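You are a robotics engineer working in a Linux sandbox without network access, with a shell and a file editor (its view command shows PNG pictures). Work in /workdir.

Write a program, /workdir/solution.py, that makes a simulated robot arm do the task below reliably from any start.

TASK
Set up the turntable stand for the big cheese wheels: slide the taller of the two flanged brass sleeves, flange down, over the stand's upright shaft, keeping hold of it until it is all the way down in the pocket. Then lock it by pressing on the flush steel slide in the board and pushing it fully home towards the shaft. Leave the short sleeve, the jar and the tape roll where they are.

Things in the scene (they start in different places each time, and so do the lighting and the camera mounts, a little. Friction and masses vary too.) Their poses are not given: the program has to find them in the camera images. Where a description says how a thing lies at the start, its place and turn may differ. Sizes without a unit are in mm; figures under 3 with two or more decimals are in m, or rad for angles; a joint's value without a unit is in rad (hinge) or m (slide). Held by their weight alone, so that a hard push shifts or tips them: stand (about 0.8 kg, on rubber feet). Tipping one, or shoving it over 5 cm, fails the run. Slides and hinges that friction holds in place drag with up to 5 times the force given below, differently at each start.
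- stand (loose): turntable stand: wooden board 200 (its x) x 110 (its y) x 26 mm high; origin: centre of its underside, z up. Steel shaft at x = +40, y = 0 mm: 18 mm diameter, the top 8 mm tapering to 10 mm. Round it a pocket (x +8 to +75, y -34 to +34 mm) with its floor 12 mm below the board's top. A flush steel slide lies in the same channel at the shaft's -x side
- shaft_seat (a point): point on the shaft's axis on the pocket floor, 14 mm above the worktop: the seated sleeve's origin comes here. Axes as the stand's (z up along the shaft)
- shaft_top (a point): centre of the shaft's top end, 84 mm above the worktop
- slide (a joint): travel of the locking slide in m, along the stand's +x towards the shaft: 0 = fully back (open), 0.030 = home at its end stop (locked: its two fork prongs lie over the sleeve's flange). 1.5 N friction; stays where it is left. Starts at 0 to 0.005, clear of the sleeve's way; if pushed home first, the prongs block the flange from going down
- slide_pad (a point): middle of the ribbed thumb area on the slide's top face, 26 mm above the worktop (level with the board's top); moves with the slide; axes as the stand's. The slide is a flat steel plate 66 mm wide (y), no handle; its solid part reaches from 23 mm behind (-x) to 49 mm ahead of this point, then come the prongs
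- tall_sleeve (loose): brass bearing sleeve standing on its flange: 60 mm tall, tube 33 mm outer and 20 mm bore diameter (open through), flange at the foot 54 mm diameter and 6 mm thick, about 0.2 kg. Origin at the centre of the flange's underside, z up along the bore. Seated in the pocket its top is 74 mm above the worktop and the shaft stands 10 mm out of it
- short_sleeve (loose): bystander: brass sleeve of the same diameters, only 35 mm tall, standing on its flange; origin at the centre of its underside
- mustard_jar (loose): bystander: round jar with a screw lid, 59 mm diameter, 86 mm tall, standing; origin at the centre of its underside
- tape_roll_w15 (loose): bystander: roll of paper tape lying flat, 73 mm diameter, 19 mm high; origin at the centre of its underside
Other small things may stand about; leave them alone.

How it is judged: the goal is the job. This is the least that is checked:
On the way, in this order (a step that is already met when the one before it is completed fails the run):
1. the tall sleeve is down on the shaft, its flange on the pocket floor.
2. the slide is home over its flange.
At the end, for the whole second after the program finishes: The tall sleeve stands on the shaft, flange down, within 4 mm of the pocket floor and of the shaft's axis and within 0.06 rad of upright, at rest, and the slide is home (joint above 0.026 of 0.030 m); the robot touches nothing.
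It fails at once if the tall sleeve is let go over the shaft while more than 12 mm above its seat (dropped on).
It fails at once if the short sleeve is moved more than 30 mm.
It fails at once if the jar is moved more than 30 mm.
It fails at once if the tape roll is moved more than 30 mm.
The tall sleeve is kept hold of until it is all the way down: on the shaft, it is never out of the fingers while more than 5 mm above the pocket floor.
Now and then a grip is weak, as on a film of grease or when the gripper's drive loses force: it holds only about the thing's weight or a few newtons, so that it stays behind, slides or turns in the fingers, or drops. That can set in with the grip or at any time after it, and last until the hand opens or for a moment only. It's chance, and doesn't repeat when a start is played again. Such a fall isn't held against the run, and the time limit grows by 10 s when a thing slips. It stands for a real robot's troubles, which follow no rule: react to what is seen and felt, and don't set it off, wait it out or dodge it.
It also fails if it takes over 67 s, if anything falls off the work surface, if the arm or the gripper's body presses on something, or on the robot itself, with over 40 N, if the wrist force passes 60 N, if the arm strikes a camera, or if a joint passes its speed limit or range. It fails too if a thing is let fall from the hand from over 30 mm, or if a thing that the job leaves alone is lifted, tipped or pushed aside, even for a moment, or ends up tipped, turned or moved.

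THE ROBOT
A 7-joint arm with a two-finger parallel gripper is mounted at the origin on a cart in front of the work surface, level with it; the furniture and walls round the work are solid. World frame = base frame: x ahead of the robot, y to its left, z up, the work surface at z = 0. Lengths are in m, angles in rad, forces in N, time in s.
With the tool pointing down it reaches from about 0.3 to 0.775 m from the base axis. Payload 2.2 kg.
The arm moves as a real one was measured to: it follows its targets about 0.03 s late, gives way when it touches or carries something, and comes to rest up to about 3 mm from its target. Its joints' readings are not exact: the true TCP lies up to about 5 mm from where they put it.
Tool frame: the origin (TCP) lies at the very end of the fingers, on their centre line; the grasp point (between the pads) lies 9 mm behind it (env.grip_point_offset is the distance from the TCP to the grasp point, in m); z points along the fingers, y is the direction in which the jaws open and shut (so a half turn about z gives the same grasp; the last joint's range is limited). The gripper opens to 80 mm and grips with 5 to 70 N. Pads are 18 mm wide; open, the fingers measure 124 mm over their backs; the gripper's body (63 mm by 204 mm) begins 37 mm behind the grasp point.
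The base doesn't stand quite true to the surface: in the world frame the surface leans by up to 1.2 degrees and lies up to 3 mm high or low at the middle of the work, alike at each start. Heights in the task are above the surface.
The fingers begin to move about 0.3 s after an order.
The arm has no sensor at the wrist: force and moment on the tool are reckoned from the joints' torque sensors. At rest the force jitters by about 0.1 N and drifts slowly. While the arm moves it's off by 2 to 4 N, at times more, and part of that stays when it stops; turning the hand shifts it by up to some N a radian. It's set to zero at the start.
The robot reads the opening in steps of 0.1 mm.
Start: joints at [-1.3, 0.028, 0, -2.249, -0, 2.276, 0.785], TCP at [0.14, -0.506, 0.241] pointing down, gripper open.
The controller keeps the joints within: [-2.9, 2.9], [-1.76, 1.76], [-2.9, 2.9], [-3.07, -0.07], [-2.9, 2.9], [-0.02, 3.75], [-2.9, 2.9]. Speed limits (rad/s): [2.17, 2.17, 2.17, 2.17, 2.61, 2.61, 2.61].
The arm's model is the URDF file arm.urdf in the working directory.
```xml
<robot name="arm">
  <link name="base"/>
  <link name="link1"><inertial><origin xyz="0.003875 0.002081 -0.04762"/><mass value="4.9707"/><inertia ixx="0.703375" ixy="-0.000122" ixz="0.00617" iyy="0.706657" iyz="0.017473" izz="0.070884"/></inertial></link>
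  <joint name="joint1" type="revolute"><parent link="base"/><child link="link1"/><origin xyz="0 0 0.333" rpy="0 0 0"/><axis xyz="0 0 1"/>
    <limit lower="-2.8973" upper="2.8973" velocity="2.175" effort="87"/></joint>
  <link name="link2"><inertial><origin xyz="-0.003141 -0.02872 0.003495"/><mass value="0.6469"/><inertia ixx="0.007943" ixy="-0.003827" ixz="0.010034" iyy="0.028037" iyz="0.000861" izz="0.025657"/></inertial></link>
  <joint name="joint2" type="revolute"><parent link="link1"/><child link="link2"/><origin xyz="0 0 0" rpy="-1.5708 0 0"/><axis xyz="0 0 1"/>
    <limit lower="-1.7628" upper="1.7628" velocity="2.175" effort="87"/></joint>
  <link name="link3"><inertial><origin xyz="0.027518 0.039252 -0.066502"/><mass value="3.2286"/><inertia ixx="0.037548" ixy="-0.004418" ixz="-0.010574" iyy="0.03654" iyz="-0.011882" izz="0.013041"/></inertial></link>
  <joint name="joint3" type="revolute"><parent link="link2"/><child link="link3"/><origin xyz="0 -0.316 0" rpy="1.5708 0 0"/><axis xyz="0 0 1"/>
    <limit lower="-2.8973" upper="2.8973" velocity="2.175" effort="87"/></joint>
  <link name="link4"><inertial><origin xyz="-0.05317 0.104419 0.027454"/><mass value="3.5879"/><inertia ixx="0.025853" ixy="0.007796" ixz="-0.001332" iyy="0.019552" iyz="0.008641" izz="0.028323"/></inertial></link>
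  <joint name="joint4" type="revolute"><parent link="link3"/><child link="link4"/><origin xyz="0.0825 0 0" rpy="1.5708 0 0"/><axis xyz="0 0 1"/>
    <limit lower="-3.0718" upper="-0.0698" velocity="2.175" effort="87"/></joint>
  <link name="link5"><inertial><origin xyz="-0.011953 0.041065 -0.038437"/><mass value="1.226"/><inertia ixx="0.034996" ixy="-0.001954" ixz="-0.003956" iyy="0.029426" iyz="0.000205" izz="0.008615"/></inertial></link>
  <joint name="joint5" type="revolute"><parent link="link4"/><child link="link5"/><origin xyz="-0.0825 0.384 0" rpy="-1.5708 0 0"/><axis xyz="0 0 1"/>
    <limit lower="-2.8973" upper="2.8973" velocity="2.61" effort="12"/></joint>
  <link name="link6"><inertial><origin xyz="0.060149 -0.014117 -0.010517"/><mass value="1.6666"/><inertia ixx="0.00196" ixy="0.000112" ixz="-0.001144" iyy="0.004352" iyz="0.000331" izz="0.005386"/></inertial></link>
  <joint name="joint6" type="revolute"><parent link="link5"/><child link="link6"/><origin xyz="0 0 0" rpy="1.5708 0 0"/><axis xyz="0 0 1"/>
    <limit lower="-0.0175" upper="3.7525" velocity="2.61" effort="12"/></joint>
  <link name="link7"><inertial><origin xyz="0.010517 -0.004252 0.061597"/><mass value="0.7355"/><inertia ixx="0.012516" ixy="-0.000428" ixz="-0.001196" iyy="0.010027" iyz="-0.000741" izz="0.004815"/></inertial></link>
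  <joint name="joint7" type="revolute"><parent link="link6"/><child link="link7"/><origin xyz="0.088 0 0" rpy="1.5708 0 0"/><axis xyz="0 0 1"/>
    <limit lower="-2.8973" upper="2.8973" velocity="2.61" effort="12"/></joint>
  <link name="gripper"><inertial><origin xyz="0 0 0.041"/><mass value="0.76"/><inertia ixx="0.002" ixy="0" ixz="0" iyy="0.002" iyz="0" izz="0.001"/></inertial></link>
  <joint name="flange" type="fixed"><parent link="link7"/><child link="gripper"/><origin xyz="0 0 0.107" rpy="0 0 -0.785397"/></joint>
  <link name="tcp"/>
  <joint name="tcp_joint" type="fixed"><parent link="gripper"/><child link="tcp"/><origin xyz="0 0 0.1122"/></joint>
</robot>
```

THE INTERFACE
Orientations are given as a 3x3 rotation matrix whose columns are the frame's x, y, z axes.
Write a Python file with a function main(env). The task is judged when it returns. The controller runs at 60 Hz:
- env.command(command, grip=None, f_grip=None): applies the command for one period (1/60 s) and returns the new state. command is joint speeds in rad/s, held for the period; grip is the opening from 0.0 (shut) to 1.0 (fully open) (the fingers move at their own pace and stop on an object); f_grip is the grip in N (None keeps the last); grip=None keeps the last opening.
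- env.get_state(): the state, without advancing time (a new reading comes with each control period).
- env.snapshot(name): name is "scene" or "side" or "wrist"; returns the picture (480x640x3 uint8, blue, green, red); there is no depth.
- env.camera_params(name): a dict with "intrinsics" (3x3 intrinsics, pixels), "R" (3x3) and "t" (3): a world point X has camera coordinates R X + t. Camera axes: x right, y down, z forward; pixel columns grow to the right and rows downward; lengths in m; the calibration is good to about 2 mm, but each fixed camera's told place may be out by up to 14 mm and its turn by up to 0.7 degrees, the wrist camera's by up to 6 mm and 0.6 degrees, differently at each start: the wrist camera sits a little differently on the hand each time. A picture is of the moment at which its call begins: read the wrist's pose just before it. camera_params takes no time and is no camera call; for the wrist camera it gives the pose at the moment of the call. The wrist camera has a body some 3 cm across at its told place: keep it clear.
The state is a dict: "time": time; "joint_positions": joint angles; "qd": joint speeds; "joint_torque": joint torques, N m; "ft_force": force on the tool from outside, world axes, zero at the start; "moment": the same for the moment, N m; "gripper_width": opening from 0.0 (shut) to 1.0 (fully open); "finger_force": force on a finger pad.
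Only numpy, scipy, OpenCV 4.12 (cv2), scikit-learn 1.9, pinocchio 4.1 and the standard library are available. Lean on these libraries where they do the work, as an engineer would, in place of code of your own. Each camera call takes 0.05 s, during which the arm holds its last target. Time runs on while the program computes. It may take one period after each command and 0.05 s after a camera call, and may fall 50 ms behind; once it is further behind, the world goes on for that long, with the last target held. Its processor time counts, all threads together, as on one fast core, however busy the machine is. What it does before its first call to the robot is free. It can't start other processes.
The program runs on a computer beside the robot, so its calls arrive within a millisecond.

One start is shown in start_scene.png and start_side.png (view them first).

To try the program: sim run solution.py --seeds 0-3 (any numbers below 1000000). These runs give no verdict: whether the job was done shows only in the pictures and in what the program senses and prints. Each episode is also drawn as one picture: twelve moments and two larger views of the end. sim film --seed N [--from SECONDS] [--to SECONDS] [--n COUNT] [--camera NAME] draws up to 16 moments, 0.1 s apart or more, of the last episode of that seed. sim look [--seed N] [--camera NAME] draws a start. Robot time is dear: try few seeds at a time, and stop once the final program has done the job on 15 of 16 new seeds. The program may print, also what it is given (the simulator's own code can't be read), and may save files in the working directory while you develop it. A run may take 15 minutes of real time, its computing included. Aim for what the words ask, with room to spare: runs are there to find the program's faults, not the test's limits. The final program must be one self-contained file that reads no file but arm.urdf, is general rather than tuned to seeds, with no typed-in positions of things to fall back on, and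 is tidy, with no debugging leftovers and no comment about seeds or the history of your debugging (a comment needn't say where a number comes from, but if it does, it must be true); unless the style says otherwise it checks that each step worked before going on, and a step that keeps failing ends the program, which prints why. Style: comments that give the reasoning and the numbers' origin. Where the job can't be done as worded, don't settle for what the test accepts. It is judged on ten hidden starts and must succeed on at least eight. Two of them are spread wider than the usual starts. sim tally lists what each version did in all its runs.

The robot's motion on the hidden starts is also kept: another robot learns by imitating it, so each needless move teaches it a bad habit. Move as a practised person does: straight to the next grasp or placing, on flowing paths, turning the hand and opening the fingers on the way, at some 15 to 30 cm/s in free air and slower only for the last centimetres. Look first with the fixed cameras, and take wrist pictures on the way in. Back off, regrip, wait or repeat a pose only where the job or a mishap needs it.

```bash
cd /workdir; ls -la; sim --help; cat arm.urdf | head -5; nproc
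```

View /workdir/start_scene.png

View /workdir/start_side.png

```text
total 804
drwxr-xr-x  3 agent agent   4096 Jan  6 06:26 .
drwxr-xr-x 23 root  root    4096 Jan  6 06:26 ..
-rw-r--r--  1 agent agent   3571 Jan  1  1970 arm.urdf
drwxr-xr-x  2 agent agent   4096 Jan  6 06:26 pics
-rw-r--r--  1 agent agent 335691 Jan  1  1970 start_scene.png
-rw-r--r--  1 agent agent 470940 Jan  1  1970 start_side.png
usage: sim [-h] {run,look,film,tally} ...

positional arguments:
  {run,look,film,tally}

options:
  -h, --help            show this help message and exit
<robot name="arm">
  <link name="base"/>
  <link name="link1"><inertial><origin xyz="0.003875 0.002081 -0.04762"/><mass value="4.9707"/><inertia ixx="0.703375" ixy="-0.000122" ixz="0.00617" iyy="0.706657" iyz="0.017473" izz="0.070884"/></inertial></link>
  <joint name="joint1" type="revolute"><parent link="base"/><child link="link1"/><origin xyz="0 0 0.333" rpy="0 0 0"/><axis xyz="0 0 1"/>
    <limit lower="-2.8973" upper="2.8973" velocity="2.175" effort="87"/></joint>
4
```

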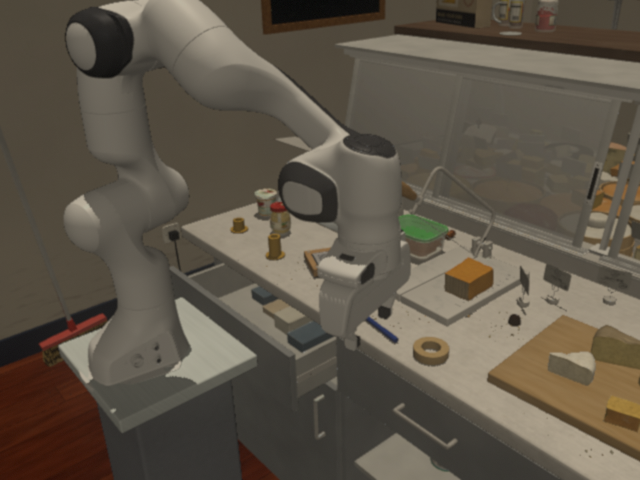

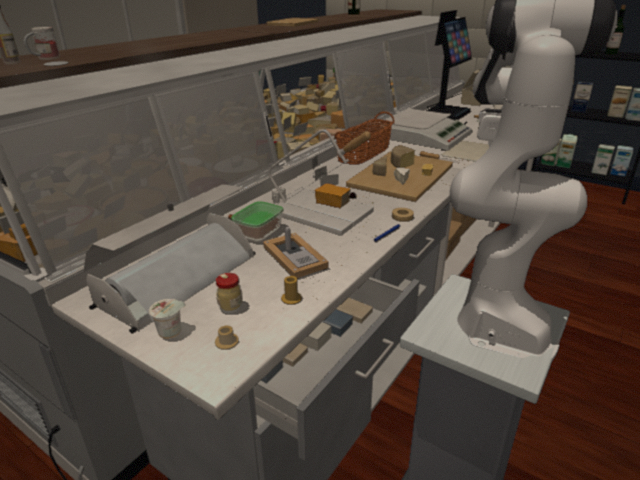

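```bash
cd /workdir; for c in run look film tally; do sim $c --help; done; ls pics; for s in 1 2 3; do sim look --seed $s; done; ls pics; which python python3; python3 -c "import cv2,pinocchio,matplotlib"
```

```text
usage: sim run [-h] [--seeds SEEDS] [--film] program

positional arguments:
  program

options:
  -h, --help     show this help message and exit
  --seeds SEEDS
  --film
usage: sim look [-h] [--seed SEED] [--camera CAMERA]

options:
  -h, --help       show this help message and exit
  --seed SEED
  --camera CAMERA
usage: sim film [-h] [--seed SEED] [--from START] [--to STOP] [--n N]
                [--camera CAMERA]

options:
  -h, --help       show this help message and exit
  --seed SEED
  --from START
  --to STOP
  --n N
  --camera CAMERA
usage: sim tally [-h] [program]

positional arguments:
  program

options:
  -h, --help  show this help message and exit
picture: /workdir/pics/look_1.png
picture: /workdir/pics/look_2.png
picture: /workdir/pics/look_3.png
look_1.png
look_2.png
look_3.png
/bin/python
/bin/python3
Traceback (most recent call last):
  File "<string>", line 1, in <module>
    import cv2,pinocchio,matplotlib
ModuleNotFoundError: No module named 'matplotlib'
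```

View /workdir/pics/look_1.png

View /workdir/pics/look_2.png

View /workdir/pics/look_3.png

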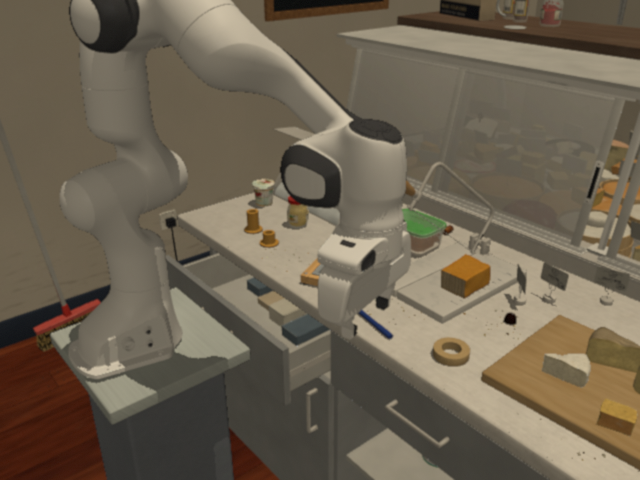

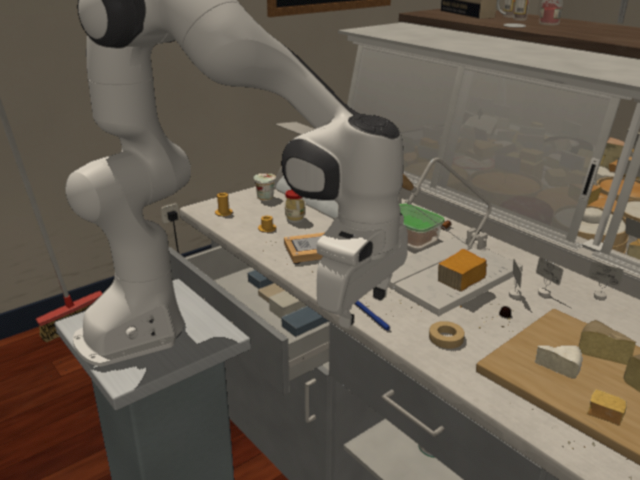

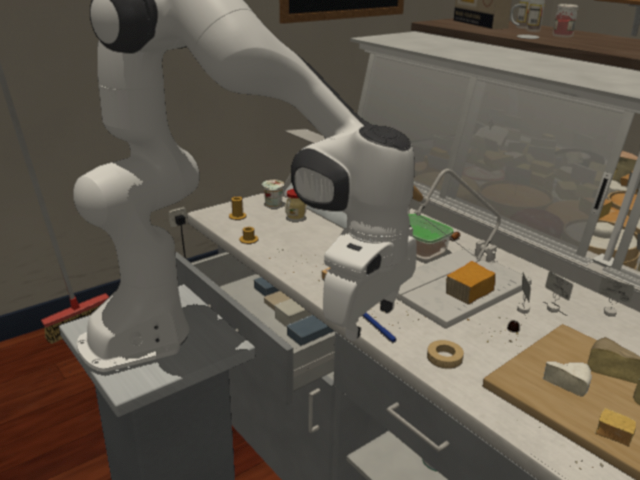

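```bash
cd /workdir; mkdir -p data; cat > grab.py <<'E'
import numpy as np, pickle, time, os
def main(env):
    d={}
    for n in ("scene","side","wrist"):
        d[n]=(env.camera_params(n), env.snapshot(n))
    d['state']=env.get_state()
    k=len([f for f in os.listdir('data') if f.startswith('s')])
    pickle.dump(d,open('data/s%d_%d.pkl'%(k,os.getpid()),'wb'))
    np.set_printoptions(precision=4,suppress=True)
    for n in ("scene","side","wrist"):
        p=d[n][0]; R=np.array(p['R']); print(n,np.array(p['intrinsics']).ravel(),-R.T@np.array(p['t']),R.ravel())
    print(d['state'],env.grip_point_offset,[a for a in dir(env) if a[0]!='_'])
E
time sim run grab.py --seeds 0-1; ls data pics
```

```text
seed 0: ran (1.45 s)
  peaks (forces smoothed over 0.04 s; joint_speed as a share of its limit): {'wrist_N': 0.05, 'joint_speed': 0.0}
  printed:
    scene [626.882    0.     325.2026   0.     626.882  233.2131   0.       0.
       1.    ] [-0.4313 -1.0939  0.7585] [ 0.7629 -0.6461 -0.0233 -0.2916 -0.3118 -0.9043  0.577   0.6967 -0.4263]
    side [480.6804   0.     316.2877   0.     480.6804 235.3947   0.       0.
       1.    ] [-0.1986  0.9533  0.7183] [-0.8159 -0.5778 -0.0231 -0.2672  0.4121 -0.8711  0.5128 -0.7045 -0.4906]
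    wrist [348.1671   0.     319.525    0.     348.1671 233.8466   0.       0.
       1.    ] [ 0.1747 -0.5709  0.3322] [-0.9636 -0.2672 -0.0012 -0.2518  0.9067  0.3384 -0.0894  0.3264 -0.941 ]
    {'time': 0.15, 'joint_positions': array([-1.3001,  0.0276,  0.0001, -2.2504,  0.    ,  2.2762,  0.7854]), 'qd': array([ 0.0004,  0.0003, -0.0003,  0.0003,  0.0012, -0.    ,  0.0001]), 'joint_torque': array([ -0.4428, -29.7985,  -0.4259,  21.7665,   0.4419,   2.5792,
             0.0408]), 'ft_force': array([ 0.031 ,  0.0255, -0.0315]), 'moment': array([-0.0032, -0.012 , -0.0025]), 'finger_force': 0.0, 'gripper_width': 0.9999503105590062} 0.0088 ['MotionError', 'camera_params', 'command', 'get_state', 'grip_point_offset', 'snapshot']
seed 1: ran (1.45 s)
  peaks (forces smoothed over 0.04 s; joint_speed as a share of its limit): {'wrist_N': 0.05, 'joint_speed': 0.0}
  printed:
    scene [626.882    0.     325.2026   0.     626.882  233.2131   0.       0.
       1.    ] [-0.4116 -1.0732  0.7538] [ 0.7697 -0.6383  0.0079 -0.2651 -0.3309 -0.9057  0.5807  0.695  -0.4239]
    side [480.6804   0.     316.2877   0.     480.6804 235.3947   0.       0.
       1.    ] [-0.1812  0.9574  0.7427] [-0.8276 -0.5611 -0.0157 -0.272   0.4254 -0.8632  0.491  -0.7101 -0.5046]
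    wrist [348.1671   0.     319.525    0.     348.1671 233.8466   0.       0.
       1.    ] [ 0.1747 -0.5709  0.3322] [-0.9636 -0.2672 -0.0012 -0.2518  0.9067  0.3384 -0.0894  0.3264 -0.941 ]
    {'time': 0.15, 'joint_positions': array([-1.3001,  0.0276,  0.0001, -2.2504,  0.    ,  2.2762,  0.7854]), 'qd': array([-0.0006, -0.    , -0.0004, -0.001 , -0.0004, -0.0006,  0.0003]), 'joint_torque': array([ -0.4686, -29.8079,  -0.3616,  21.8176,   0.471 ,   2.6117,
             0.0757]), 'ft_force': array([ 0.0163, -0.0128,  0.0011]), 'moment': array([-0.0008, -0.0018, -0.0074]), 'finger_force': 0.0, 'gripper_width': 0.9999503105590062} 0.0088 ['MotionError', 'camera_params', 'command', 'get_state', 'grip_point_offset', 'snapshot']
2 run
data:
s0_981.pkl
s1_980.pkl

pics:
look_1.png
look_2.png
look_3.png

real	0m8.731s
user	0m0.029s
sys	0m0.008s
```

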